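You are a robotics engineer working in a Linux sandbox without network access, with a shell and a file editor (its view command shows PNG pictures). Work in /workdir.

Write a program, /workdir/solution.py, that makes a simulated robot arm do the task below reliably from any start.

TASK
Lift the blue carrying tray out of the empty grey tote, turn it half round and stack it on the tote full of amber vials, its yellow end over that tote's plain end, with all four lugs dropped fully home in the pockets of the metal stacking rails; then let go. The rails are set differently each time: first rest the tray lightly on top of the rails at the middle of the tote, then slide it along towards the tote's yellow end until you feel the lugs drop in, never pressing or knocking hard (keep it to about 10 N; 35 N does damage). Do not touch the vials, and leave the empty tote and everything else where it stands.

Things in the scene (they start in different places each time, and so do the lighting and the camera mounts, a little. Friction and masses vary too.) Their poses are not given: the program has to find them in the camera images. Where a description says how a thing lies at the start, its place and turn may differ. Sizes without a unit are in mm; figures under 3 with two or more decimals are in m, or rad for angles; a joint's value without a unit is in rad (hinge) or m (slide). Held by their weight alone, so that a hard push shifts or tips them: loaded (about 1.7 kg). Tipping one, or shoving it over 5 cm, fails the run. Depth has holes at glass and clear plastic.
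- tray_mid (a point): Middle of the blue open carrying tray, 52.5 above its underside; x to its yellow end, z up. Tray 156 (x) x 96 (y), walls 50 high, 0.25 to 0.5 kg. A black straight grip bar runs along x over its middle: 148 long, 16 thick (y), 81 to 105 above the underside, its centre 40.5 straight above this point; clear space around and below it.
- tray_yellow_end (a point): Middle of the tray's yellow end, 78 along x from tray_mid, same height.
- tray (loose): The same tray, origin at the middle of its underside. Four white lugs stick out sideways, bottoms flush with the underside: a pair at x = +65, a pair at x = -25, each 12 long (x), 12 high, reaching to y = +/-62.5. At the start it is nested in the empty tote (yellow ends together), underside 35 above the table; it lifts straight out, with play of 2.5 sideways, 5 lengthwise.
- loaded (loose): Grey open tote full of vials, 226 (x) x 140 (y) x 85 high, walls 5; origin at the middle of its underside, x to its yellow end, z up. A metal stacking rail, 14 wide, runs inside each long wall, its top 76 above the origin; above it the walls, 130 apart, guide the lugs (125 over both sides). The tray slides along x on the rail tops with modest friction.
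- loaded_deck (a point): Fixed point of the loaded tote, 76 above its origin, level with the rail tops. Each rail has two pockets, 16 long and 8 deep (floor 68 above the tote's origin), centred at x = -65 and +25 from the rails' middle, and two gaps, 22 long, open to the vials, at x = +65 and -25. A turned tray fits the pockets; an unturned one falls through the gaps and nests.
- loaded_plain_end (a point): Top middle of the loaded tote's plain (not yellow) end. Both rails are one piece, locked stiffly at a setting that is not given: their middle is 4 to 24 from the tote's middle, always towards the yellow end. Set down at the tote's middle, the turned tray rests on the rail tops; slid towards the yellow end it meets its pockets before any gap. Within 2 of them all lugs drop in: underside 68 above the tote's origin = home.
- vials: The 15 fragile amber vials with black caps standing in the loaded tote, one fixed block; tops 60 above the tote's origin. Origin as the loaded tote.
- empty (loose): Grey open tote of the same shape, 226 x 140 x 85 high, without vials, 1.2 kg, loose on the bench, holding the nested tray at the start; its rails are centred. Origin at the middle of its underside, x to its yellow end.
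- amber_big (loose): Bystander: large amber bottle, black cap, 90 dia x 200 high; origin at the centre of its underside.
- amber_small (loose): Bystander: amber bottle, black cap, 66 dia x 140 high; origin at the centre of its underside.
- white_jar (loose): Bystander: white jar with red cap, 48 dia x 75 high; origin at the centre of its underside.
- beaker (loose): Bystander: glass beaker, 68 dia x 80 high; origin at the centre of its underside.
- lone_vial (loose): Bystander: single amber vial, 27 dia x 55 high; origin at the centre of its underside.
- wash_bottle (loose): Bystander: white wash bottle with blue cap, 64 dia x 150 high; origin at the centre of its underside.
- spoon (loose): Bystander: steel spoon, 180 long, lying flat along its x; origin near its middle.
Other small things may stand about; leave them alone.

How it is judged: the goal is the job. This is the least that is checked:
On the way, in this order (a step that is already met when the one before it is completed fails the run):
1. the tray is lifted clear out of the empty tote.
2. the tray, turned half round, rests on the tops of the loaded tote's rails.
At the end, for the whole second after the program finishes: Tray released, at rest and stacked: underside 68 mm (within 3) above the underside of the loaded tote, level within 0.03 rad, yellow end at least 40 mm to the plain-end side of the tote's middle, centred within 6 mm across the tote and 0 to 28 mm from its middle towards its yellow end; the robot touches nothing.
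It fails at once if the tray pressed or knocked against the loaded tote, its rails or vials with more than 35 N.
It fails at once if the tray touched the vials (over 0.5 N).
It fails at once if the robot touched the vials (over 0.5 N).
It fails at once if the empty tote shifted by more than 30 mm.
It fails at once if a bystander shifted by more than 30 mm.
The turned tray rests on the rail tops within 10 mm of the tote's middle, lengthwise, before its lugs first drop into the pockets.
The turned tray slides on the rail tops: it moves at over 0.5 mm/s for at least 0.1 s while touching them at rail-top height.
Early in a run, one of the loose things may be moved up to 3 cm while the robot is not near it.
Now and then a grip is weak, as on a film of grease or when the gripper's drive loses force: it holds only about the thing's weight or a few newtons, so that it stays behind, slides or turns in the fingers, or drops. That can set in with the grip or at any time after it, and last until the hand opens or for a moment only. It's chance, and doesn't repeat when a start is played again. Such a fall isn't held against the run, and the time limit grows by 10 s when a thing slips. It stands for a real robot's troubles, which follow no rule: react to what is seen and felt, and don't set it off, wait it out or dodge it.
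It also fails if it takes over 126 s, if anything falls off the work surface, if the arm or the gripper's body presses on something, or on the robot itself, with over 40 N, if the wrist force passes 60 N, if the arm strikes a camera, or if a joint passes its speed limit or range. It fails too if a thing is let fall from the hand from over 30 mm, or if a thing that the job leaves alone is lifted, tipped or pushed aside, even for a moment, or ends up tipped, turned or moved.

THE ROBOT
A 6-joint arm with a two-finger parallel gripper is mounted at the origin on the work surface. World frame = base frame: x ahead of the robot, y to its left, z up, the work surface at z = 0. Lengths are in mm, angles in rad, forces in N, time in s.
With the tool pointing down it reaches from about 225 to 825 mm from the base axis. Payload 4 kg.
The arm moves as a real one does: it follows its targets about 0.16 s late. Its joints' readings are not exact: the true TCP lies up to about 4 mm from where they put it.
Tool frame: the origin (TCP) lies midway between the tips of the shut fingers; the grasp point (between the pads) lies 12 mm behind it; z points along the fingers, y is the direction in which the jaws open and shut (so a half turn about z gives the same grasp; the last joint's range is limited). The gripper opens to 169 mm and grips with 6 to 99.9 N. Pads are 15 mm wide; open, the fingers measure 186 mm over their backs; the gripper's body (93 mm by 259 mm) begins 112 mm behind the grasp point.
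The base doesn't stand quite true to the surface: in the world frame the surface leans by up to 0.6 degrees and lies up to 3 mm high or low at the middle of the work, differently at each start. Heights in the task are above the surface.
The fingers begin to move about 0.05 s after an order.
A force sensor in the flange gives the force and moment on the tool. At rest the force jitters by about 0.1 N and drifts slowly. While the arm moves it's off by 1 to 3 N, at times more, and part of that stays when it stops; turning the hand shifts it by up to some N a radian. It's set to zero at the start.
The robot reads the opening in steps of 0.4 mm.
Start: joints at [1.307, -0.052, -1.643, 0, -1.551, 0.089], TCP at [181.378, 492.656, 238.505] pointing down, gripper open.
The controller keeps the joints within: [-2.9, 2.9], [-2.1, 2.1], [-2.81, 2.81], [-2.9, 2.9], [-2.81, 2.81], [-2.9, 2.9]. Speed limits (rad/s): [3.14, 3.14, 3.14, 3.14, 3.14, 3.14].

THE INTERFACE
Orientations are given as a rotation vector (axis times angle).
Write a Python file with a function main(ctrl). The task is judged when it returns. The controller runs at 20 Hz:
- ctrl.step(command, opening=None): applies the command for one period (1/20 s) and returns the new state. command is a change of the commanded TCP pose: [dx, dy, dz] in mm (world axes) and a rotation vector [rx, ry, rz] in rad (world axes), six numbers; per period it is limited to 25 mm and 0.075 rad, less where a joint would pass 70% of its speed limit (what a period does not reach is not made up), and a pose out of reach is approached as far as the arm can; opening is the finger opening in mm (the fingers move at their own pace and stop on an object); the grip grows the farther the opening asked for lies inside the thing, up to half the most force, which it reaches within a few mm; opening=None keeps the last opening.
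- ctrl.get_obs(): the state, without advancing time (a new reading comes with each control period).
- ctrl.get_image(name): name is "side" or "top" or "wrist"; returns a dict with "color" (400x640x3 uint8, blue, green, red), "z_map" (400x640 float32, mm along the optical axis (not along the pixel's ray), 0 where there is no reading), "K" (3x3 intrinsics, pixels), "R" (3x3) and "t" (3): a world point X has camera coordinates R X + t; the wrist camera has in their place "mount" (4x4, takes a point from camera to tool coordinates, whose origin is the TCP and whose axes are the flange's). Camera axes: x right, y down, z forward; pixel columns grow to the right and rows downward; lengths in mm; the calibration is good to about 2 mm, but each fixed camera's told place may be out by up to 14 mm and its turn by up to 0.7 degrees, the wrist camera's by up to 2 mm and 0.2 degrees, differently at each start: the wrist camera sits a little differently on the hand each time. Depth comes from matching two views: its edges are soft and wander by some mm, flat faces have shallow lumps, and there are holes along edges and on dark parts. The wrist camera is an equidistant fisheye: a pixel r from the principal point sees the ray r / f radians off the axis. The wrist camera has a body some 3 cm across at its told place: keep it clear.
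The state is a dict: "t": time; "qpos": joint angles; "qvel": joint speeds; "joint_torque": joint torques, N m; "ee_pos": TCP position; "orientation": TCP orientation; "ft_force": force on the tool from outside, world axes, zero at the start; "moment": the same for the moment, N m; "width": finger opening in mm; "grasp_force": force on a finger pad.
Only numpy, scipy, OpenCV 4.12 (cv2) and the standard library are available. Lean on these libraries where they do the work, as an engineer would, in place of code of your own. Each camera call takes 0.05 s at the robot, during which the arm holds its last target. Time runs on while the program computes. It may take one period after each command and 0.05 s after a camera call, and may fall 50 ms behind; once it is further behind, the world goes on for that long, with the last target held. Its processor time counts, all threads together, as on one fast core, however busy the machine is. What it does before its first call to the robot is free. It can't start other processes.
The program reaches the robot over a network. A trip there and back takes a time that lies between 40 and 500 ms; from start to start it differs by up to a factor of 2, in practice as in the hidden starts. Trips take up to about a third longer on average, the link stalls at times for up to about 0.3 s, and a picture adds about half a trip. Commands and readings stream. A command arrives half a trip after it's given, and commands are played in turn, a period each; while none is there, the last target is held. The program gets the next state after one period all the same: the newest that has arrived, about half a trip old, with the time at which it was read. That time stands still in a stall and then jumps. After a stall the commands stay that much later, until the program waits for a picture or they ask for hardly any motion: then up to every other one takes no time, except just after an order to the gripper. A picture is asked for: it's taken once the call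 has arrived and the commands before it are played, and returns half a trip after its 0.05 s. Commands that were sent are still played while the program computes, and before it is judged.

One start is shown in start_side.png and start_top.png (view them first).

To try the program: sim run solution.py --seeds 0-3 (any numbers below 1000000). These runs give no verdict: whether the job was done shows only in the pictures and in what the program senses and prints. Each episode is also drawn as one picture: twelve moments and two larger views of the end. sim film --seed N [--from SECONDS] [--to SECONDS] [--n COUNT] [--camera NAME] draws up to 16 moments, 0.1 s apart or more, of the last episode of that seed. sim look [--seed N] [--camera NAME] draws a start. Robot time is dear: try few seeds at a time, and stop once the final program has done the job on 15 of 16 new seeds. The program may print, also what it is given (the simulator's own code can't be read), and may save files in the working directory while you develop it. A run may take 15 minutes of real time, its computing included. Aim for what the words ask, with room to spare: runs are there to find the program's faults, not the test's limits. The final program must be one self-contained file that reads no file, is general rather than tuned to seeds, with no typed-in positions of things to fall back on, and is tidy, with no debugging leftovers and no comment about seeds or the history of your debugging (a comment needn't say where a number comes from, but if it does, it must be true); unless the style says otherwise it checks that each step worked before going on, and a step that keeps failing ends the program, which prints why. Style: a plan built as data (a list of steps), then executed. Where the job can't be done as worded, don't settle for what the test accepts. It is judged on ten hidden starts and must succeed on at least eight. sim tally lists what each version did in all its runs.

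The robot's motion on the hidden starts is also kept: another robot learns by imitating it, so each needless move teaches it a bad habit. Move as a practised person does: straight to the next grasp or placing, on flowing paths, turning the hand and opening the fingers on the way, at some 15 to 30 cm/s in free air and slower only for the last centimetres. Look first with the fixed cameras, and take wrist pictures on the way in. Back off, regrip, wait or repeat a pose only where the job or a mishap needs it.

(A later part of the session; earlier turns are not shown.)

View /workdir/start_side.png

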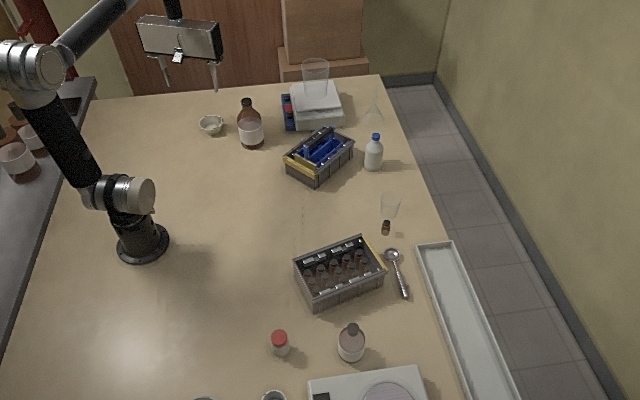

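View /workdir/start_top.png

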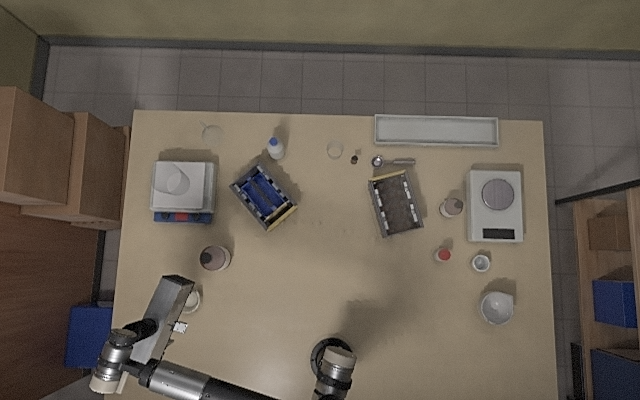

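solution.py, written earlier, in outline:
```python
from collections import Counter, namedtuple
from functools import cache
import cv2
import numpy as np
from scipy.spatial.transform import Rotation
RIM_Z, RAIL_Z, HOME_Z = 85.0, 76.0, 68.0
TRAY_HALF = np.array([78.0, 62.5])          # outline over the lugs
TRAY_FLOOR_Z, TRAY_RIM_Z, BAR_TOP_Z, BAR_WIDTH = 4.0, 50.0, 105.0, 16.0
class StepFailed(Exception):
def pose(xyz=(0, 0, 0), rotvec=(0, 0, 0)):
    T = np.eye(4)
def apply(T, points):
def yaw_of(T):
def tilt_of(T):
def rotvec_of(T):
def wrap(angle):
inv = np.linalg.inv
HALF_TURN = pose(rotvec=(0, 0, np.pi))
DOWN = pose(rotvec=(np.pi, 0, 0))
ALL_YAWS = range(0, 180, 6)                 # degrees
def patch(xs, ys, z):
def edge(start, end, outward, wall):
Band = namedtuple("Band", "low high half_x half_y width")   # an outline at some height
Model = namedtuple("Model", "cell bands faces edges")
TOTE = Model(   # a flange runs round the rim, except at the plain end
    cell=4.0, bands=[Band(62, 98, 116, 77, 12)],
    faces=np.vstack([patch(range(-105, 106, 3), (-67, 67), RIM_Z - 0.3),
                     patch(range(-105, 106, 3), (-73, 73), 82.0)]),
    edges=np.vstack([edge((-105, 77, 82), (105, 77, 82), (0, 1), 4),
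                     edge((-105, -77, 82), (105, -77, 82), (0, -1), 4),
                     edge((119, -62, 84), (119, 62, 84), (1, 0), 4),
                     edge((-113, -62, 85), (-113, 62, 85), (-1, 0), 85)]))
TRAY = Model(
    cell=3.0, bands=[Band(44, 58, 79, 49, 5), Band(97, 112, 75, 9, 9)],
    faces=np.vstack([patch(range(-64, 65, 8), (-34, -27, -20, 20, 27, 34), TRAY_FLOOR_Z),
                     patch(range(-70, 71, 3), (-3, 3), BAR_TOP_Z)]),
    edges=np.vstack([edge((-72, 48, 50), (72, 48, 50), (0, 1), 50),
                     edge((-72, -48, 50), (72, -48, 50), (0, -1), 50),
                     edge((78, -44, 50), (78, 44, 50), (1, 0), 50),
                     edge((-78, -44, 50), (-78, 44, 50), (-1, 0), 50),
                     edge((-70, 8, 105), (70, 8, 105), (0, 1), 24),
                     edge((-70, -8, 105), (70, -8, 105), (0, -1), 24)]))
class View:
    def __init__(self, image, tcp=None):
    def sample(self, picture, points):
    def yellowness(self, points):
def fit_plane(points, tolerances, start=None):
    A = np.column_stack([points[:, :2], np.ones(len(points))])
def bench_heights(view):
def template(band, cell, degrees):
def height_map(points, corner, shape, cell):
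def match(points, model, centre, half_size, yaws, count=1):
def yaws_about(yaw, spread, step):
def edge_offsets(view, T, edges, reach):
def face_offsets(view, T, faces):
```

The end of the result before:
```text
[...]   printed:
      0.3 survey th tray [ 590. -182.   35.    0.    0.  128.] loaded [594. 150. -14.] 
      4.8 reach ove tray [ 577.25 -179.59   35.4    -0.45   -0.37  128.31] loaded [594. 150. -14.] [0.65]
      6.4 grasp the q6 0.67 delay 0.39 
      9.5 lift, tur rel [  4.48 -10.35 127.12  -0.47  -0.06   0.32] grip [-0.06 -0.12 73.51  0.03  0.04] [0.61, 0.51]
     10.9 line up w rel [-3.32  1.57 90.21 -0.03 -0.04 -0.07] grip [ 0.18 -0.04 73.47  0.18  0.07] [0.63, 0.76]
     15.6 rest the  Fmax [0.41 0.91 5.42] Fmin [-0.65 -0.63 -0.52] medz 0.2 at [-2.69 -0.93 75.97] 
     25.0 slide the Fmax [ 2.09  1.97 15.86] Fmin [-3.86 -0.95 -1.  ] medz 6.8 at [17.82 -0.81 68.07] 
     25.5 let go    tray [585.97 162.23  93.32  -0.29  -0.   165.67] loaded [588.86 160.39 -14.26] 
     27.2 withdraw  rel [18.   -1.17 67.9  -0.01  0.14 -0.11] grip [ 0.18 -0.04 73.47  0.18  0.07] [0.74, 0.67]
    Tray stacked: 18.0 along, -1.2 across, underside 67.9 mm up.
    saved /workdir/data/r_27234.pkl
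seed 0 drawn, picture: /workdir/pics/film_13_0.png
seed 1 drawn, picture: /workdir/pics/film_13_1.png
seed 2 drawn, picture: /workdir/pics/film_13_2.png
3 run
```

```bash
cd /workdir; cat > lg2.py <<'E'
import pickle,sys,numpy as np
from scipy.spatial.transform import Rotation as R
np.set_printoptions(precision=2,suppress=True,linewidth=220)
d=pickle.load(open(sys.argv[1],'rb'));a,b,st=map(float,sys.argv[2:5]);M=R.from_euler('z',float(sys.argv[5]),degrees=True).as_matrix()
n,im,o0,k=[p for p in d['pics'] if p[2]['t']<a+.01][-1];c0=d['log'][k-1][0];f0=o0['ft_force']
for i,(cum,c,op,o) in enumerate(d['log']):
    if a<=o['t']<=b and i%int(st)==0:
        print('%.2f'%o['t'],(cum-c0)@M,(o['ee_pos']-o0['ee_pos'])@M,'F',(o['ft_force']-f0)@M,'w %.1f %.0f'%(o['width'],o['grasp_force']))
E
python lg2.py data/r_69616.pkl 12 27.5 4 16; echo; python lg2.py data/r_40147.pkl 14.5 22 3 -16.6; echo; python lg2.py data/r_69616.pkl 4 7 2 74
```

```text
12.17 [-0.01  0.1  -0.04] [-0.18  0.13 -0.29] F [-0.3   0.46  0.33] w 15.5 50
12.33 [-0.06  1.02 -0.39] [-0.27  0.2  -0.55] F [-0.14  0.27  0.59] w 15.5 50
12.54 [-0.07  1.12 -0.82] [-0.31  0.23 -0.66] F [-0.27  0.58  0.43] w 15.5 50
12.78 [-0.08  1.12 -1.61] [-0.36  0.77 -2.01] F [-0.54  0.83  0.6 ] w 15.5 50
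12.99 [-0.08  1.12 -2.39] [-0.34  1.64 -2.92] F [0.25 0.48 0.43] w 15.5 50
13.17 [-0.09  1.13 -3.18] [-0.21  1.61 -2.56] F [-0.12  0.93  0.51] w 15.5 50
13.38 [-0.09  1.13 -3.96] [-0.17  1.59 -2.64] F [-0.    0.94  0.49] w 15.5 50
13.57 [-0.1   1.13 -4.75] [-0.18  1.59 -3.23] F [-0.22  0.75  0.41] w 15.5 50
13.76 [-0.1   1.14 -5.53] [-0.17  1.58 -3.8 ] F [-0.14  0.91  0.51] w 15.5 50
13.96 [-0.11  1.14 -6.28] [-0.16  1.58 -4.43] F [-0.25  1.04  0.07] w 15.5 50
14.19 [-0.11  1.14 -7.01] [-0.15  1.57 -5.16] F [0.01 0.87 0.67] w 15.5 50
14.38 [-0.11  1.15 -7.63] [-0.13  1.56 -5.76] F [-0.46  0.8   0.32] w 15.5 50
14.59 [-0.12  1.15 -8.33] [-0.12  1.56 -6.49] F [0.   1.07 0.17] w 15.5 50
14.78 [-0.12  1.15 -8.98] [-0.13  1.56 -7.27] F [0.05 0.88 0.03] w 15.5 50
14.92 [-0.13  1.16 -9.76] [-0.18  1.6  -8.1 ] F [-0.23  1.36  0.34] w 15.5 50
15.12 [ -0.13   1.16 -10.55] [-0.21  1.63 -9.08] F [-0.67  0.85  0.45] w 15.5 50
15.38 [ -0.13   1.16 -11.13] [ -0.21   1.63 -10.06] F [-0.01  0.39  0.46] w 15.5 50
15.53 [ -0.14   1.16 -11.25] [ -0.22   1.64 -10.65] F [-0.19  0.72  0.13] w 15.5 50
15.79 [ -0.14   1.16 -11.52] [ -0.23   1.63 -11.58] F [-0.18  0.72  0.44] w 15.5 50
15.94 [ -0.14   1.16 -11.79] [ -0.2    1.55 -11.65] F [-0.38  0.71  1.18] w 15.5 50
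16.18 [ -0.14   1.17 -12.07] [ -0.2    1.49 -11.74] F [-0.91  0.53  2.47] w 15.5 50
16.38 [ -0.14   1.17 -12.07] [ -0.21   1.48 -11.77] F [-0.83  0.73  5.04] w 15.5 50
16.57 [  0.06   1.17 -12.06] [ -0.22   1.48 -11.8 ] F [-0.35  0.81  7.07] w 15.5 50
16.79 [  0.74   1.16 -12.03] [ -0.22   1.48 -11.83] F [-0.67  1.14  9.6 ] w 15.5 50
16.96 [  1.53   1.16 -11.96] [ -0.22   1.48 -11.83] F [-0.46  0.72  9.59] w 15.5 50
17.15 [  2.31   1.16 -11.88] [ -0.22   1.48 -11.85] F [-0.37  0.81 10.88] w 15.5 50
17.38 [  3.1    1.16 -11.73] [ -0.23   1.49 -11.88] F [-0.88  0.45 13.98] w 15.5 50
17.57 [  3.88   1.16 -11.55] [ -0.2    1.47 -11.88] F [-3.34  1.64 15.06] w 15.5 50
17.79 [  4.67   1.16 -11.35] [  0.36   1.35 -11.89] F [-3.07  1.48 14.51] w 15.5 50
17.98 [  5.09   1.16 -11.17] [  0.98   1.29 -11.88] F [-3.27  1.36 13.85] w 15.5 50
18.18 [  5.87   1.16 -11.  ] [  1.7    1.26 -11.88] F [-3.15  0.65 13.37] w 15.5 50
18.38 [  6.66   1.16 -10.84] [  2.31   1.26 -11.88] F [-3.02  0.48 13.19] w 15.5 50
18.55 [  7.12   1.16 -10.69] [  2.78   1.27 -11.87] F [-3.09  0.78 12.34] w 15.5 50
18.76 [  7.88   1.16 -10.56] [  3.49   1.29 -11.87] F [-2.88  0.13 11.73] w 15.5 50
18.99 [  8.49   1.16 -10.44] [  4.25   1.33 -11.87] F [-2.47  0.38 11.2 ] w 15.5 50
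19.19 [  9.13   1.15 -10.34] [  4.78   1.35 -11.86] F [-2.6   0.37 10.86] w 15.5 50
19.34 [  9.77   1.15 -10.24] [  5.28   1.37 -11.86] F [-2.53  0.48 10.31] w 15.5 50
19.58 [ 10.21   1.15 -10.15] [  6.07   1.4  -11.85] F [-2.41  0.2  10.13] w 15.5 50
19.79 [ 10.99   1.15 -10.06] [  6.71   1.42 -11.84] F [-2.58  0.34  9.43] w 15.5 50
19.96 [ 11.58   1.15 -10.  ] [  7.13   1.44 -11.84] F [-2.75  0.52  9.59] w 15.5 50
20.19 [12.15  1.15 -9.93] [  7.85   1.46 -11.83] F [-2.73  0.63  8.99] w 15.5 50
20.39 [12.77  1.15 -9.87] [  8.57   1.48 -11.82] F [-2.18  0.53  9.22] w 15.5 50
20.58 [13.48  1.15 -9.82] [  9.14   1.5  -11.82] F [-2.61  0.44  8.85] w 15.5 50
20.74 [14.03  1.15 -9.77] [  9.6    1.51 -11.82] F [-2.41  0.41  9.  ] w 15.5 50
20.99 [14.64  1.15 -9.74] [ 11.35   1.56 -11.78] F [-1.34  0.35  5.19] w 15.5 50
21.12 [15.42  1.15 -9.78] [ 12.56   1.82 -11.77] F [-1.34  0.25  3.69] w 15.5 50
21.38 [ 15.64   1.16 -11.96] [ 14.26   1.95 -11.74] F [-1.05  0.54  0.43] w 15.5 50
21.57 [ 15.31   1.16 -12.75] [ 15.3   1.6 -11.3] F [-0.72  0.65 -0.  ] w 15.5 50
21.77 [ 15.2    1.16 -13.1 ] [ 15.79   1.68 -10.87] F [-0.07  0.43  0.21] w 15.5 50
21.96 [ 15.17   1.17 -13.29] [ 16.09   1.52 -11.29] F [-0.63  0.83 -0.15] w 15.5 50
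22.18 [ 15.16   1.16 -12.3 ] [ 16.4    1.28 -11.95] F [-0.27  1.21  7.19] w 15.5 50
22.39 [ 15.49   1.16 -12.22] [ 16.43   1.27 -12.03] F [ 0.02  0.79 11.59] w 15.5 50
22.56 [ 16.24   1.16 -12.09] [ 16.43   1.27 -12.05] F [ 0.05  0.44 12.47] w 15.5 50
22.79 [ 17.03   1.16 -11.95] [ 16.43   1.27 -12.05] F [ 0.09  0.81 12.27] w 15.5 50
22.98 [ 17.81   1.16 -11.81] [ 16.44   1.27 -12.05] F [-0.14  0.73 11.81] w 15.5 50
23.12 [ 18.6    1.16 -11.67] [ 16.44   1.28 -12.02] F [-0.39  0.67 10.95] w 15.5 50
23.38 [ 19.38   1.16 -11.6 ] [ 16.45   1.33 -11.99] F [-1.15 -0.4   8.75] w 15.5 50
23.59 [ 20.17   1.15 -11.54] [ 16.77   1.5  -12.02] F [-1.91  0.26  9.41] w 15.5 50
23.78 [ 20.95   1.15 -11.47] [ 17.47   1.68 -12.1 ] F [-1.75  0.41  8.95] w 15.5 50
23.99 [ 21.74   1.15 -11.43] [ 19.12   1.83 -13.43] F [-0.38  1.8  -0.67] w 15.5 50
24.18 [ 21.08   1.17 -14.03] [ 20.25   2.05 -14.36] F [-0.57  0.74  0.75] w 15.5 50
24.37 [ 20.76   1.17 -14.81] [ 21.04   1.69 -12.94] F [-0.15  0.97 -0.11] w 15.5 50
24.58 [ 20.66   1.17 -14.98] [ 21.43   1.67 -12.94] F [-0.32  1.22 -0.37] w 15.5 50
24.79 [ 20.63   1.17 -15.22] [ 21.82   1.39 -14.  ] F [-0.15  0.98  0.11] w 15.5 50
24.98 [ 20.61   1.17 -16.01] [ 21.15   1.88 -15.68] F [-0.02  0.77 -0.15] w 15.5 50
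25.17 [ 20.6    1.18 -16.79] [ 20.91   2.05 -16.28] F [0.05 0.72 0.48] w 15.5 50
25.39 [ 20.6    1.18 -17.55] [ 20.67   1.91 -16.87] F [-0.34  1.    0.4 ] w 15.5 50
25.53 [ 20.59   1.18 -18.15] [ 20.53   1.78 -17.31] F [0.46 0.75 0.07] w 15.5 50
25.76 [ 20.59   1.19 -18.52] [ 20.46   1.67 -18.01] F [0.14 0.67 0.46] w 15.5 50
25.98 [ 20.59   1.19 -18.79] [ 20.46   1.66 -18.69] F [ 0.32  1.08 -0.19] w 15.5 50
26.18 [ 20.59   1.19 -19.07] [ 20.47   1.65 -19.08] F [0.16 0.9  0.12] w 15.5 50
26.37 [ 20.59   1.19 -19.34] [ 20.48   1.64 -19.3 ] F [0.19 0.92 0.27] w 15.5 50
26.59 [ 20.59   1.19 -19.62] [ 20.49   1.64 -19.51] F [-0.02  0.97  0.27] w 15.5 50
26.75 [ 20.58   1.19 -19.89] [ 20.48   1.63 -19.67] F [-0.12  0.57  0.22] w 15.5 50
26.98 [ 20.58   1.19 -20.17] [ 20.57   1.56 -19.78] F [-0.2   0.54  1.26] w 15.5 50
27.18 [ 20.58   1.19 -20.44] [ 20.62   1.52 -19.86] F [-0.2   0.28  2.79] w 15.5 50
27.39 [ 20.58   1.19 -20.51] [ 20.62   1.51 -19.89] F [-0.4   0.72  5.33] w 15.5 50

14.56 [ -0.65   1.33 -12.56] [ -0.61   1.21 -12.32] F [-0.32 -0.23  0.17] w 15.5 50
14.72 [ -0.65   1.33 -12.79] [ -0.6    1.22 -12.52] F [-0.44 -0.03 -0.16] w 15.5 50
14.83 [ -0.65   1.33 -13.02] [ -0.6    1.22 -12.58] F [-0.64 -0.13 -0.21] w 15.5 50
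15.01 [ -0.65   1.34 -13.25] [ -0.6    1.22 -12.79] F [-0.64  0.01 -0.02] w 15.5 50
15.18 [ -0.65   1.34 -13.47] [ -0.6    1.22 -13.03] F [-0.45  0.06  0.18] w 15.5 50
15.32 [ -0.65   1.34 -13.7 ] [ -0.59   1.23 -13.21] F [-0.33  0.01  0.12] w 15.5 50
15.48 [ -0.65   1.34 -13.93] [ -0.55   1.28 -13.31] F [-0.81  0.11  0.88] w 15.5 50
15.62 [ -0.65   1.34 -14.06] [ -0.5    1.35 -13.4 ] F [-0.34  0.55  1.76] w 15.5 50
15.78 [ -0.65   1.34 -14.1 ] [ -0.49   1.36 -13.42] F [-0.98 -0.04  3.68] w 15.5 50
15.89 [ -0.65   1.34 -13.71] [ -0.48   1.36 -13.44] F [-1.05 -0.36  5.91] w 15.5 50
16.07 [ -0.43   1.34 -13.7 ] [ -0.47   1.37 -13.47] F [-1.4  -0.8   8.05] w 15.5 50
16.23 [  0.11   1.34 -13.65] [ -0.46   1.37 -13.48] F [-1.79 -0.55  9.39] w 15.5 50
16.37 [  0.76   1.34 -13.59] [ -0.46   1.38 -13.48] F [-1.71 -0.76  9.62] w 15.5 50
16.52 [  1.42   1.34 -13.52] [ -0.46   1.38 -13.49] F [-2.05 -0.61 10.16] w 15.5 50
16.67 [  2.07   1.34 -13.42] [ -0.44   1.38 -13.53] F [-2.35 -1.04 13.4 ] w 15.5 50
16.82 [  2.72   1.33 -13.26] [ -0.41   1.39 -13.56] F [-3.37 -1.57 15.9 ] w 15.5 50
16.98 [  3.37   1.33 -13.08] [  0.01   1.53 -13.56] F [-3.24 -0.63 15.49] w 15.5 50
17.13 [  4.03   1.33 -12.9 ] [  0.57   1.64 -13.56] F [-3.6  -0.35 14.92] w 15.5 50
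17.26 [  4.68   1.33 -12.74] [  1.1    1.69 -13.56] F [-3.52 -0.17 14.14] w 15.5 50
17.40 [  5.33   1.33 -12.59] [  1.72   1.72 -13.56] F [-3.73 -0.47 13.38] w 15.5 50
17.54 [  5.99   1.32 -12.46] [  2.36   1.73 -13.56] F [-3.26 -0.4  12.7 ] w 15.5 50
17.73 [  6.64   1.32 -12.35] [  3.18   1.73 -13.57] F [-3.87 -0.01 11.18] w 15.5 50
17.85 [  7.29   1.32 -12.25] [  3.74   1.73 -13.6 ] F [-3.6   0.37 10.51] w 15.5 50
18.02 [  7.94   1.32 -12.16] [  4.51   1.7  -13.66] F [-2.74  0.33 10.7 ] w 15.5 50
18.17 [  8.6    1.32 -12.08] [  5.11   1.64 -13.77] F [-2.69  0.69  9.36] w 15.5 50
18.32 [  9.02   1.35 -14.98] [  6.51   1.58 -15.38] F [-0.19  0.01 -0.62] w 15.5 50
18.45 [  8.15   1.35 -15.63] [  6.88   0.91 -14.81] F [-0.69 -0.15 -0.34] w 15.5 50
18.62 [  7.78   1.36 -16.08] [  7.69   0.44 -13.38] F [-0.8   0.3  -0.52] w 15.5 50
18.77 [  7.63   1.36 -16.12] [  8.55   0.65 -13.36] F [-0.87  0.16 -1.09] w 15.5 50
18.93 [  7.56   1.36 -16.16] [  9.39   1.69 -13.8 ] F [-0.43 -0.18  0.19] w 15.5 50
19.07 [  7.53   1.36 -16.61] [  8.95   1.15 -15.51] F [-0.23 -0.17 -0.61] w 15.5 50
19.23 [  7.52   1.37 -17.27] [  8.32   0.93 -16.49] F [-0.12  0.43 -0.03] w 15.5 50
19.36 [  7.51   1.37 -17.92] [  7.93   0.99 -16.88] F [-0.76  0.01 -1.  ] w 15.5 50
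19.49 [  7.5    1.38 -18.57] [  7.71   1.08 -17.29] F [ 0.13  0.07 -0.36] w 15.5 50
19.68 [  7.5    1.38 -19.22] [  7.59   1.16 -17.82] F [-0.15  0.34 -0.31] w 15.5 50
19.80 [  7.5    1.39 -19.88] [  7.58   1.2  -18.17] F [-0.23  0.89  0.01] w 15.5 50
19.96 [  7.49   1.39 -20.16] [  7.59   1.22 -18.69] F [-0.22  0.45  0.19] w 15.5 50
20.12 [  7.49   1.39 -20.21] [  7.61   1.25 -19.24] F [-0.45  0.44  0.08] w 15.5 50
20.27 [  7.49   1.39 -20.25] [  7.62   1.26 -19.7 ] F [-0.22  0.56 -0.23] w 15.5 50
20.43 [  7.49   1.39 -20.48] [  7.63   1.27 -19.96] F [-0.11 -0.02 -0.54] w 15.5 50
20.57 [  7.49   1.4  -20.7 ] [  7.64   1.29 -20.01] F [ 0.17  0.27 -0.14] w 15.5 50
20.70 [  7.49   1.4  -20.74] [  7.64   1.29 -20.05] F [-0.08  0.39 -0.25] w 15.5 50
20.88 [  7.49   1.4  -20.85] [  7.65   1.29 -20.21] F [0.03 0.03 0.06] w 15.5 50
20.98 [  7.49   1.4  -21.01] [  7.65   1.3  -20.31] F [-0.19  0.01  0.19] w 15.5 50
21.15 [  7.49   1.4  -21.16] [  7.63   1.27 -20.66] F [-0.08  0.48 -0.17] w 15.5 50
21.32 [  7.49   1.4  -21.38] [  7.61   1.24 -21.  ] F [-0.05  0.22 -0.27] w 15.5 50
21.47 [  7.49   1.41 -21.61] [  7.61   1.24 -21.19] F [-0.51  0.28  0.05] w 15.5 50
21.62 [  7.49   1.41 -21.84] [  7.65   1.29 -21.29] F [-0.27  0.61  0.59] w 15.5 50
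21.77 [  7.49   1.41 -22.03] [  7.69   1.34 -21.37] F [-0.38  0.63  1.51] w 15.5 50
21.90 [  7.49   1.41 -22.11] [  7.71   1.37 -21.4 ] F [-0.78  0.76  3.07] w 15.5 50

4.05 [-18.82 -12.28 -77.81] [-14.83 -11.39 -24.78] F [-0.57 -1.49  0.39] w 50.0 0
4.14 [-18.82 -12.28 -78.48] [-19.84 -13.86 -36.14] F [-2.69 -2.25  1.04] w 50.0 0
4.25 [-18.82 -12.28 -78.48] [-20.36 -14.26 -51.02] F [-1.89 -1.88 -0.45] w 50.0 0
4.32 [-18.82 -12.28 -78.48] [-20.38 -14.03 -59.18] F [-1.44 -2.17 -0.08] w 50.0 0
4.44 [-18.82 -12.28 -78.48] [-20.02 -13.64 -71.21] F [-1.63 -1.91 -0.15] w 50.0 0
4.54 [-18.82 -12.28 -78.48] [-19.62 -13.15 -76.31] F [-1.27 -1.74 -0.32] w 50.0 0
4.65 [-18.82 -12.28 -78.48] [-19.18 -13.01 -78.12] F [-1.86 -2.01  0.57] w 49.6 0
4.75 [-18.82 -12.28 -78.48] [-19.04 -13.05 -78.5 ] F [-0.91 -1.74  0.5 ] w 32.4 0
4.83 [-18.82 -12.28 -78.48] [-18.63 -13.4  -78.6 ] F [0.69 2.15 4.93] w 15.5 50
4.95 [-18.82 -12.28 -78.11] [-18.6  -13.45 -78.6 ] F [-1.58 -2.18  1.1 ] w 15.5 50
5.03 [-18.82 -12.28 -75.5 ] [-18.61 -13.45 -78.6 ] F [-1.41 -1.95  1.45] w 15.5 50
5.12 [-18.82 -12.28 -69.08] [-18.61 -13.45 -78.6 ] F [-1.46 -1.98  2.15] w 15.5 50
5.23 [-18.82 -12.28 -58.4 ] [-18.61 -13.45 -78.61] F [-1.26 -1.78  2.53] w 15.5 50
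5.35 [-18.82 -12.28 -44.29] [-18.62 -13.46 -78.61] F [-0.78 -1.2   2.29] w 15.5 50
5.44 [-18.82 -12.28 -28.58] [-18.64 -13.46 -78.61] F [ 0.42 -1.68  2.19] w 15.5 50
5.53 [-18.82 -12.28 -13.39] [-20.31 -12.72 -78.44] F [-0.07 -3.4  -4.07] w 15.5 50
5.64 [-19.27 -12.52  -0.82] [-22.7  -13.06 -73.23] F [-0.97 -2.2  -6.1 ] w 15.5 50
5.73 [-22.37 -14.23   7.75] [-22.64 -13.12 -64.61] F [  0.83  -2.98 -16.43] w 15.5 50
5.83 [-29.77 -18.3   12.13] [-22.94 -11.91 -55.28] F [ -1.49  -1.52 -18.45] w 15.5 50
5.94 [-41.45 -24.73  13.37] [-22.28 -11.59 -37.04] F [ -1.98  -0.29 -16.57] w 15.5 50
6.03 [-55.79 -32.63  13.41] [-20.33 -13.09 -21.62] F [ -2.09  -1.96 -14.29] w 15.5 50
6.15 [-70.58 -40.77  13.41] [-18.79 -14.18  -4.95] F [  0.56  -1.73 -14.61] w 15.5 50
6.23 [-85.37 -48.91  13.41] [-21.05 -14.77   3.42] F [  0.85  -0.16 -14.63] w 15.5 50
6.35 [-100.16  -57.05   13.41] [-28.73 -18.36  10.01] F [ -0.86   0.39 -17.33] w 15.5 50
6.44 [-114.95  -65.19   13.41] [-37.45 -24.04  14.25] F [ -0.31  -0.36 -14.05] w 15.5 50
6.53 [-129.73  -73.33   13.41] [-47.21 -30.8   15.68] F [ -1.89  -0.65 -15.19] w 15.5 50
6.65 [-144.52  -81.47   13.41] [-64.88 -40.84  15.97] F [ -2.96   0.5  -15.6 ] w 15.5 50
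6.71 [-159.31  -89.61   13.41] [-73.88 -45.2   15.95] F [ -4.51   1.44 -14.53] w 15.5 50
6.83 [-174.1   -97.75   13.41] [-93.12 -54.56  15.88] F [ -3.59   2.64 -17.28] w 15.5 50
6.93 [-188.89 -105.89   13.41] [-107.72  -62.8    15.89] F [ -3.57   3.9  -15.74] w 15.5 50
```

```bash
cd /workdir; python lg2.py data/r_69616.pkl 6.9 10 2 74; sim film --seed 1 --from 4.5 --to 10.5 --n 16
```

```text
6.93 [-188.89 -105.89   13.41] [-107.72  -62.8    15.89] F [ -3.57   3.9  -15.74] w 15.5 50
7.03 [-203.67 -114.03   13.41] [-122.26  -71.24   15.99] F [ -3.57   3.18 -15.97] w 15.5 50
7.12 [-218.46 -122.17   13.41] [-136.02  -78.59   15.99] F [ -3.27   4.99 -14.69] w 15.5 50
7.24 [-233.25 -130.31   13.41] [-153.27  -88.09   15.97] F [ -4.38   5.5  -16.67] w 15.5 50
7.33 [-248.04 -138.45   13.41] [-166.66  -95.62   16.01] F [ -4.11   6.2  -15.37] w 15.5 50
7.45 [-262.83 -146.59   13.41] [-183.23 -104.76   16.01] F [ -3.21   6.45 -14.65] w 15.5 50
7.54 [-277.61 -154.73   13.41] [-195.96 -111.73   16.01] F [ -3.2    8.12 -15.56] w 15.5 50
7.64 [-292.4  -162.87   13.41] [-210.19 -119.09   16.02] F [ -2.78   8.89 -15.25] w 15.5 50
7.74 [-307.19 -171.01   13.41] [-225.46 -126.32   15.5 ] F [ -2.86   8.78 -13.7 ] w 15.5 50
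7.83 [-321.98 -179.15   13.41] [-238.29 -132.3    14.74] F [ -0.69  10.66 -14.76] w 15.5 50
7.92 [-336.77 -187.29   13.41] [-253.06 -140.06   14.6 ] F [ -1.12  10.2  -15.11] w 15.5 50
8.01 [-351.55 -195.43   13.41] [-265.4  -146.78   14.7 ] F [  0.28  10.99 -15.04] w 15.5 50
8.15 [-366.34 -203.57   13.41] [-286.33 -158.     14.73] F [  0.5   10.31 -15.45] w 15.5 50
8.25 [-381.13 -211.71   13.41] [-300.99 -166.17   14.72] F [  1.77  11.81 -15.77] w 15.5 50
8.35 [-395.92 -219.85   13.41] [-315.69 -174.39   14.75] F [  2.51  11.78 -15.64] w 15.5 50
8.38 [-410.71 -227.99   13.41] [-319.37 -176.43   14.76] F [  2.98  10.99 -14.38] w 15.5 50
8.54 [-425.5  -236.13   13.41] [-343.85 -190.01   14.76] F [  4.79  11.06 -16.29] w 15.5 50
8.62 [-440.28 -244.27   13.41] [-356.1  -196.82   14.77] F [  5.74  10.22 -15.54] w 15.5 50
8.75 [-455.07 -252.41   13.41] [-374.25 -207.14   15.45] F [ 7.12 12.35 -4.27] w 15.5 50
8.82 [-469.86 -260.55   13.41] [-385.01 -214.2    17.36] F [ 6.11 14.17 -3.45] w 15.5 50
8.93 [-484.6  -268.66   13.41] [-402.03 -225.47   18.62] F [ 7.15  8.98 -5.22] w 15.5 50
9.04 [-497.9  -275.98   13.41] [-418.74 -233.76   18.81] F [ 7.59  7.89 -4.57] w 15.5 50
9.12 [-507.56 -281.29   13.41] [-430.19 -239.28   18.8 ] F [ 8.07  8.02 -3.57] w 15.5 50
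9.23 [-512.69 -284.12   13.41] [-447.79 -249.03   18.89] F [ 8.84  6.89 -3.5 ] w 15.5 50
9.32 [-514.18 -284.94   13.41] [-461.35 -256.84   18.94] F [ 8.96  7.05 -3.69] w 15.5 50
9.43 [-514.22 -284.97   13.41] [-477.34 -265.77   19.  ] F [ 9.49  5.73 -3.45] w 15.5 50
9.54 [-514.22 -284.97   13.41] [-492.56 -273.99   19.02] F [ 9.39  4.81 -3.82] w 15.5 50
picture: /workdir/pics/part_0_1.png
```

View /workdir/pics/part_0_1.png

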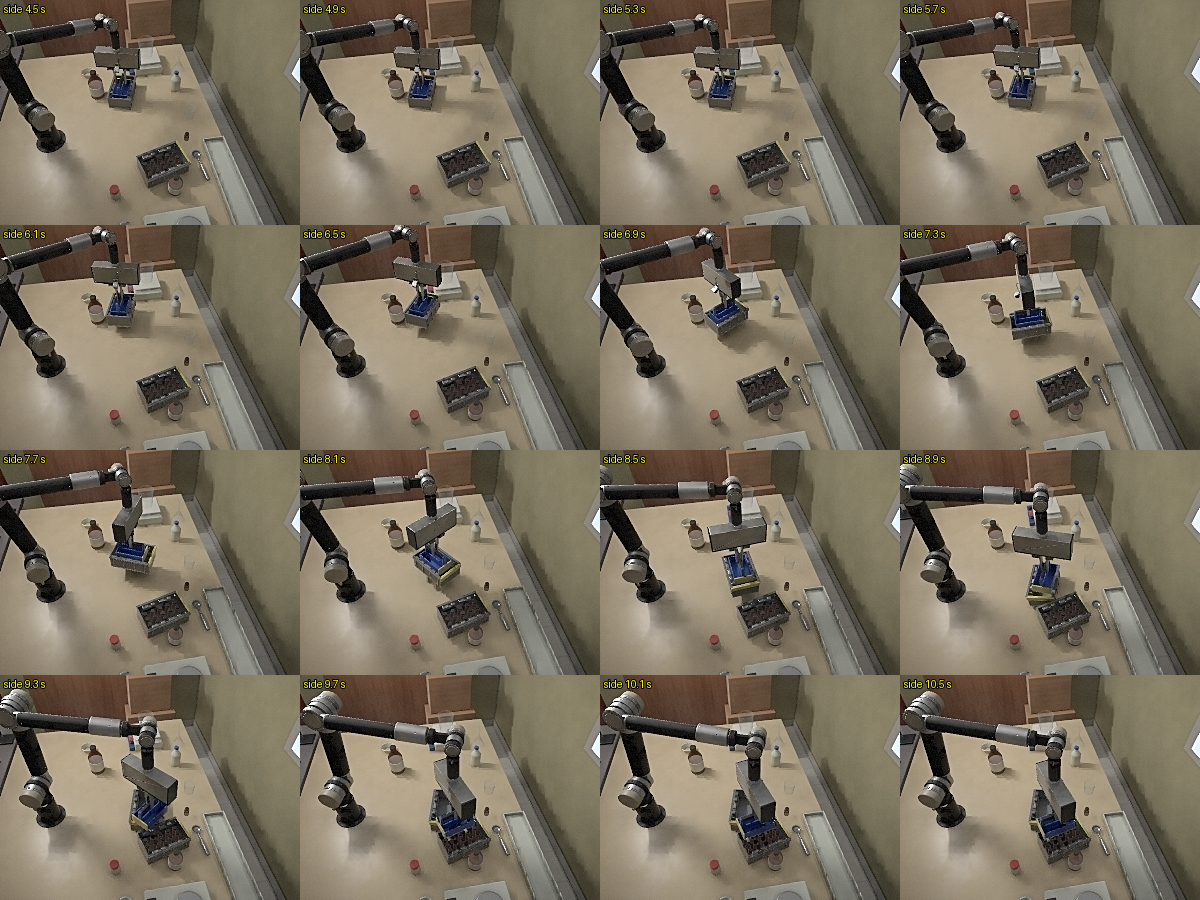

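```bash
cd /workdir; cat > exp.py <<'E'
def main(ctrl):
    job=Job(ctrl);arm=job.arm
    P0=np.array([181.378,492.656,238.505]);arm.target=pose(P0,(0,0,np.arctan2(P0[1],P0[0])))@DOWN
    def look():
        arm.hold(4);return arm.picture('wrist')
    arm.look=look
    job.survey();job.choose_grip();job.reach()
    v=arm.look();E=measure_tote(v,job.tray,.3);print('tray in tote',(inv(E)@job.tray)[:3,3])
    for v1,h1 in ((6,5),(12,8),(25,10)):
        job.grasp();T0=arm.target;p0=arm.obs['ee_pos'];f0=arm.obs['ft_force'];R=E[:3,:3];z=0;vv=0;rows=[]
        while z<30:
            vv=min(v1,vv+4) if z<h1 else min(vv+12,60)
            z+=vv*.05;arm.step(pose(R[:,2]*z)@T0);rows.append(np.r_[(arm.obs['ee_pos']-p0)@R,arm.obs['ft_force'][2]-f0[2]])
        for k in range(14):arm.hold(1);rows.append(np.r_[(arm.obs['ee_pos']-p0)@R,arm.obs['ft_force'][2]-f0[2]])
        print('lift',v1,h1,'rest err',p0-T0[:3,3]);print(np.array(rows[8::2]).T)
        if v1==25:break
        for s in stroke(30/25):arm.step(pose(R[:,2]*z*(1-s))@T0)
        arm.hold(8);job.let_go();job.tray=measure_tray(job.withdraw());print('tray in tote',(inv(E)@job.tray)[:3,3])
    job.carry_to_tote();job.line_up()
    for k,up,n_up in ((.015,.0,0),(.015,.3,6),(.03,.3,6),(.008,.5,8)):
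        arm.follow(arm.path(job.stacked(-8,80),speed=20));arm.hold(10)
        t=Touch(arm,job.loaded);z=(job.stacked(-8,76)[:3,3]@t.axes)[2]
        t.press_down(z,4);x0,_,lev=t.place;rows=[]
        for n in range(75):
            F=t.force[2];lead=k*(6-F)-(up if n<n_up else 0)
            t.move(.2*min(1,max(0,n-3)/8),0,t.place[2]-lead-t.aim[2]);rows.append([t.place[0]-x0,t.place[2]-lev,t.force[2],t.force[0]])
        print('slide',k,up,n_up);np.set_printoptions(linewidth=250);print(np.array(rows[::3]).T)
        arm.follow(arm.path(pose((0,0,8))@arm.target,speed=20))
E
(sed '/^def main/,$d' solution.py; cat exp.py harness.py) > probe3.py; sim run probe3.py --seeds 1
```

```text
seed 1: stopped at 28.63 s: the program stopped with an error, or used up its computing time (28.63 s, 0.51 s of it while the program computed)
  peaks (forces smoothed over 0.04 s; joint_speed as a share of its limit): {'wrist_N': 5.28, 'joint_speed': 0.3}
  printed:
    Traceback (most recent call last):
      File "/workdir/probe3.py", line 888, in main
        try:_main(r)
            ~~~~~^^^
      File "/workdir/probe3.py", line 865, in main
        job.carry_to_tote();job.line_up()
        ~~~~~~~~~~~~~~~~~^^
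      File "/workdir/probe3.py", line 712, in carry_to_tote
        self.loaded = measure_tote(self.look_at_held_tray(), self.loaded, 0.15)
                      ~~~~~~~~~~~~^^^^^^^^^^^^^^^^^^^^^^^^^^^^^^^^^^^^^^^^^^^^^
      File "/workdir/probe3.py", line 285, in measure_tote
        raise StepFailed("the loaded tote is not seen clearly")
    program.StepFailed: the loaded tote is not seen clearly
    tray in tote [ 1.12  0.57 34.42]
    lift 6 5 rest err [1.06 1.17 0.29]
    [[-0.53 -0.69 -1.04 -1.98 -2.59 -2.71 -3.21 -3.37 -3.25 -2.76 -2.31 -2.01 -1.72 -1.52 -1.42 -1.24 -1.31]
     [ 0.34  0.49  0.5   0.51  0.5   0.57  0.9   0.93  0.93  0.9   0.91  0.92  0.9   0.87  0.87  0.8   0.86]
     [-0.01 -0.    0.    0.   -0.    0.04  0.31  0.59  1.75  3.05  4.7   7.54 13.42 18.74 25.27 28.92 29.96]
     [-1.43 -2.2  -1.97 -2.52 -2.6  -3.62 -6.99 -7.4  -8.02 -7.59 -8.2  -7.53 -7.96 -7.39 -6.74 -6.67 -7.32]]
    tray in tote [-0.31  2.74 35.25]
    lift 12 8 rest err [1.81 0.16 0.42]
    [[-0.18 -0.22 -0.71 -1.31 -2.19 -2.57 -2.34 -2.01 -1.69 -1.06 -0.68  0.15  0.37  0.67  0.4 ]
     [ 0.28  0.36  1.42  2.15  2.89  3.14  3.03  2.88  2.83  2.82  2.9   2.98  3.    2.95  2.75]
     [-0.14 -0.08 -0.18 -0.18 -0.04  0.64  2.43  4.03  5.19  8.23 10.73 19.97 26.01 30.17 30.95]
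     [ 1.23  0.94 -0.51 -1.58 -5.12 -6.63 -6.37 -5.31 -5.44 -6.16 -6.03 -6.27 -5.62 -4.86 -5.64]]
    tray in tote [-0.78  4.78 35.23]
    lift 25 10 rest err [0.79 0.13 0.21]
    [[-0.06 -0.12 -0.33 -1.8  -2.86 -2.86 -2.18 -1.35 -0.92 -0.61 -0.36 -0.    0.23]
     [-0.03  0.02  0.08  0.08  1.07  1.41  1.36  1.34  1.29  1.23  1.18  1.16  1.36]
     [-0.01 -0.01  0.02  0.02  0.83  2.9   5.84 11.71 17.1  22.82 28.38 30.81 32.37]
     [ 1.63  1.57  1.35 -0.87 -4.36 -4.8  -4.45 -4.23 -3.71 -3.42 -3.63 -3.56 -4.21]]
    saved /workdir/data/r_69616.pkl
seed 1 drawn, picture: /workdir/pics/film_14_1.png
1 run
```

```bash
cd /workdir; cat > t3.py <<'E'
import pickle,sys,cv2
import solution as S
from solution import *
np.set_printoptions(precision=2,suppress=True,linewidth=200)
def s(T): return np.r_[T[:3,3],np.degrees(Rotation.from_matrix(T[:3,:3]).as_euler('xyz'))]
d=pickle.load(open(sys.argv[1],'rb'));e,l,_=survey_totes(View(d['pics'][0][1]))
n,im,o,k=d['pics'][int(sys.argv[2])];v=View(im,pose(o['ee_pos'],o['orientation']));print(o['ee_pos'],s(l))
pts,pl=bench_heights(v);m=match(pts,TOTE,l[:2,3],(200,200),yaws_about(yaw_of(l),18,3));print(m)
T,sh=fit_model(v,TOTE,bench_pose(pl,*m[0][1:]));print(s(T),sh)
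h=cv2.applyColorMap(np.clip((im['z_map']-150)*255/400,0,255).astype('u1'),cv2.COLORMAP_JET);h[im['z_map']==0]=0
cv2.imwrite('pics/v.png',cv2.resize(np.hstack([im['color'][:310,100:540],h[:310,100:540]]),None,fx=2,fy=2))
E
python t3.py data/r_69616.pkl -1
```

View /workdir/pics/v.png

```text
[ 558.01 -251.54  204.51] [ 562. -250.    0.    0.    0.   14.]
[(np.float32(0.5030311), np.float64(586.0), np.float64(-238.0), np.float64(0.24434609527920614))]
[ 578.54 -238.16    1.56    0.95    6.25   14.24] 0.0
```

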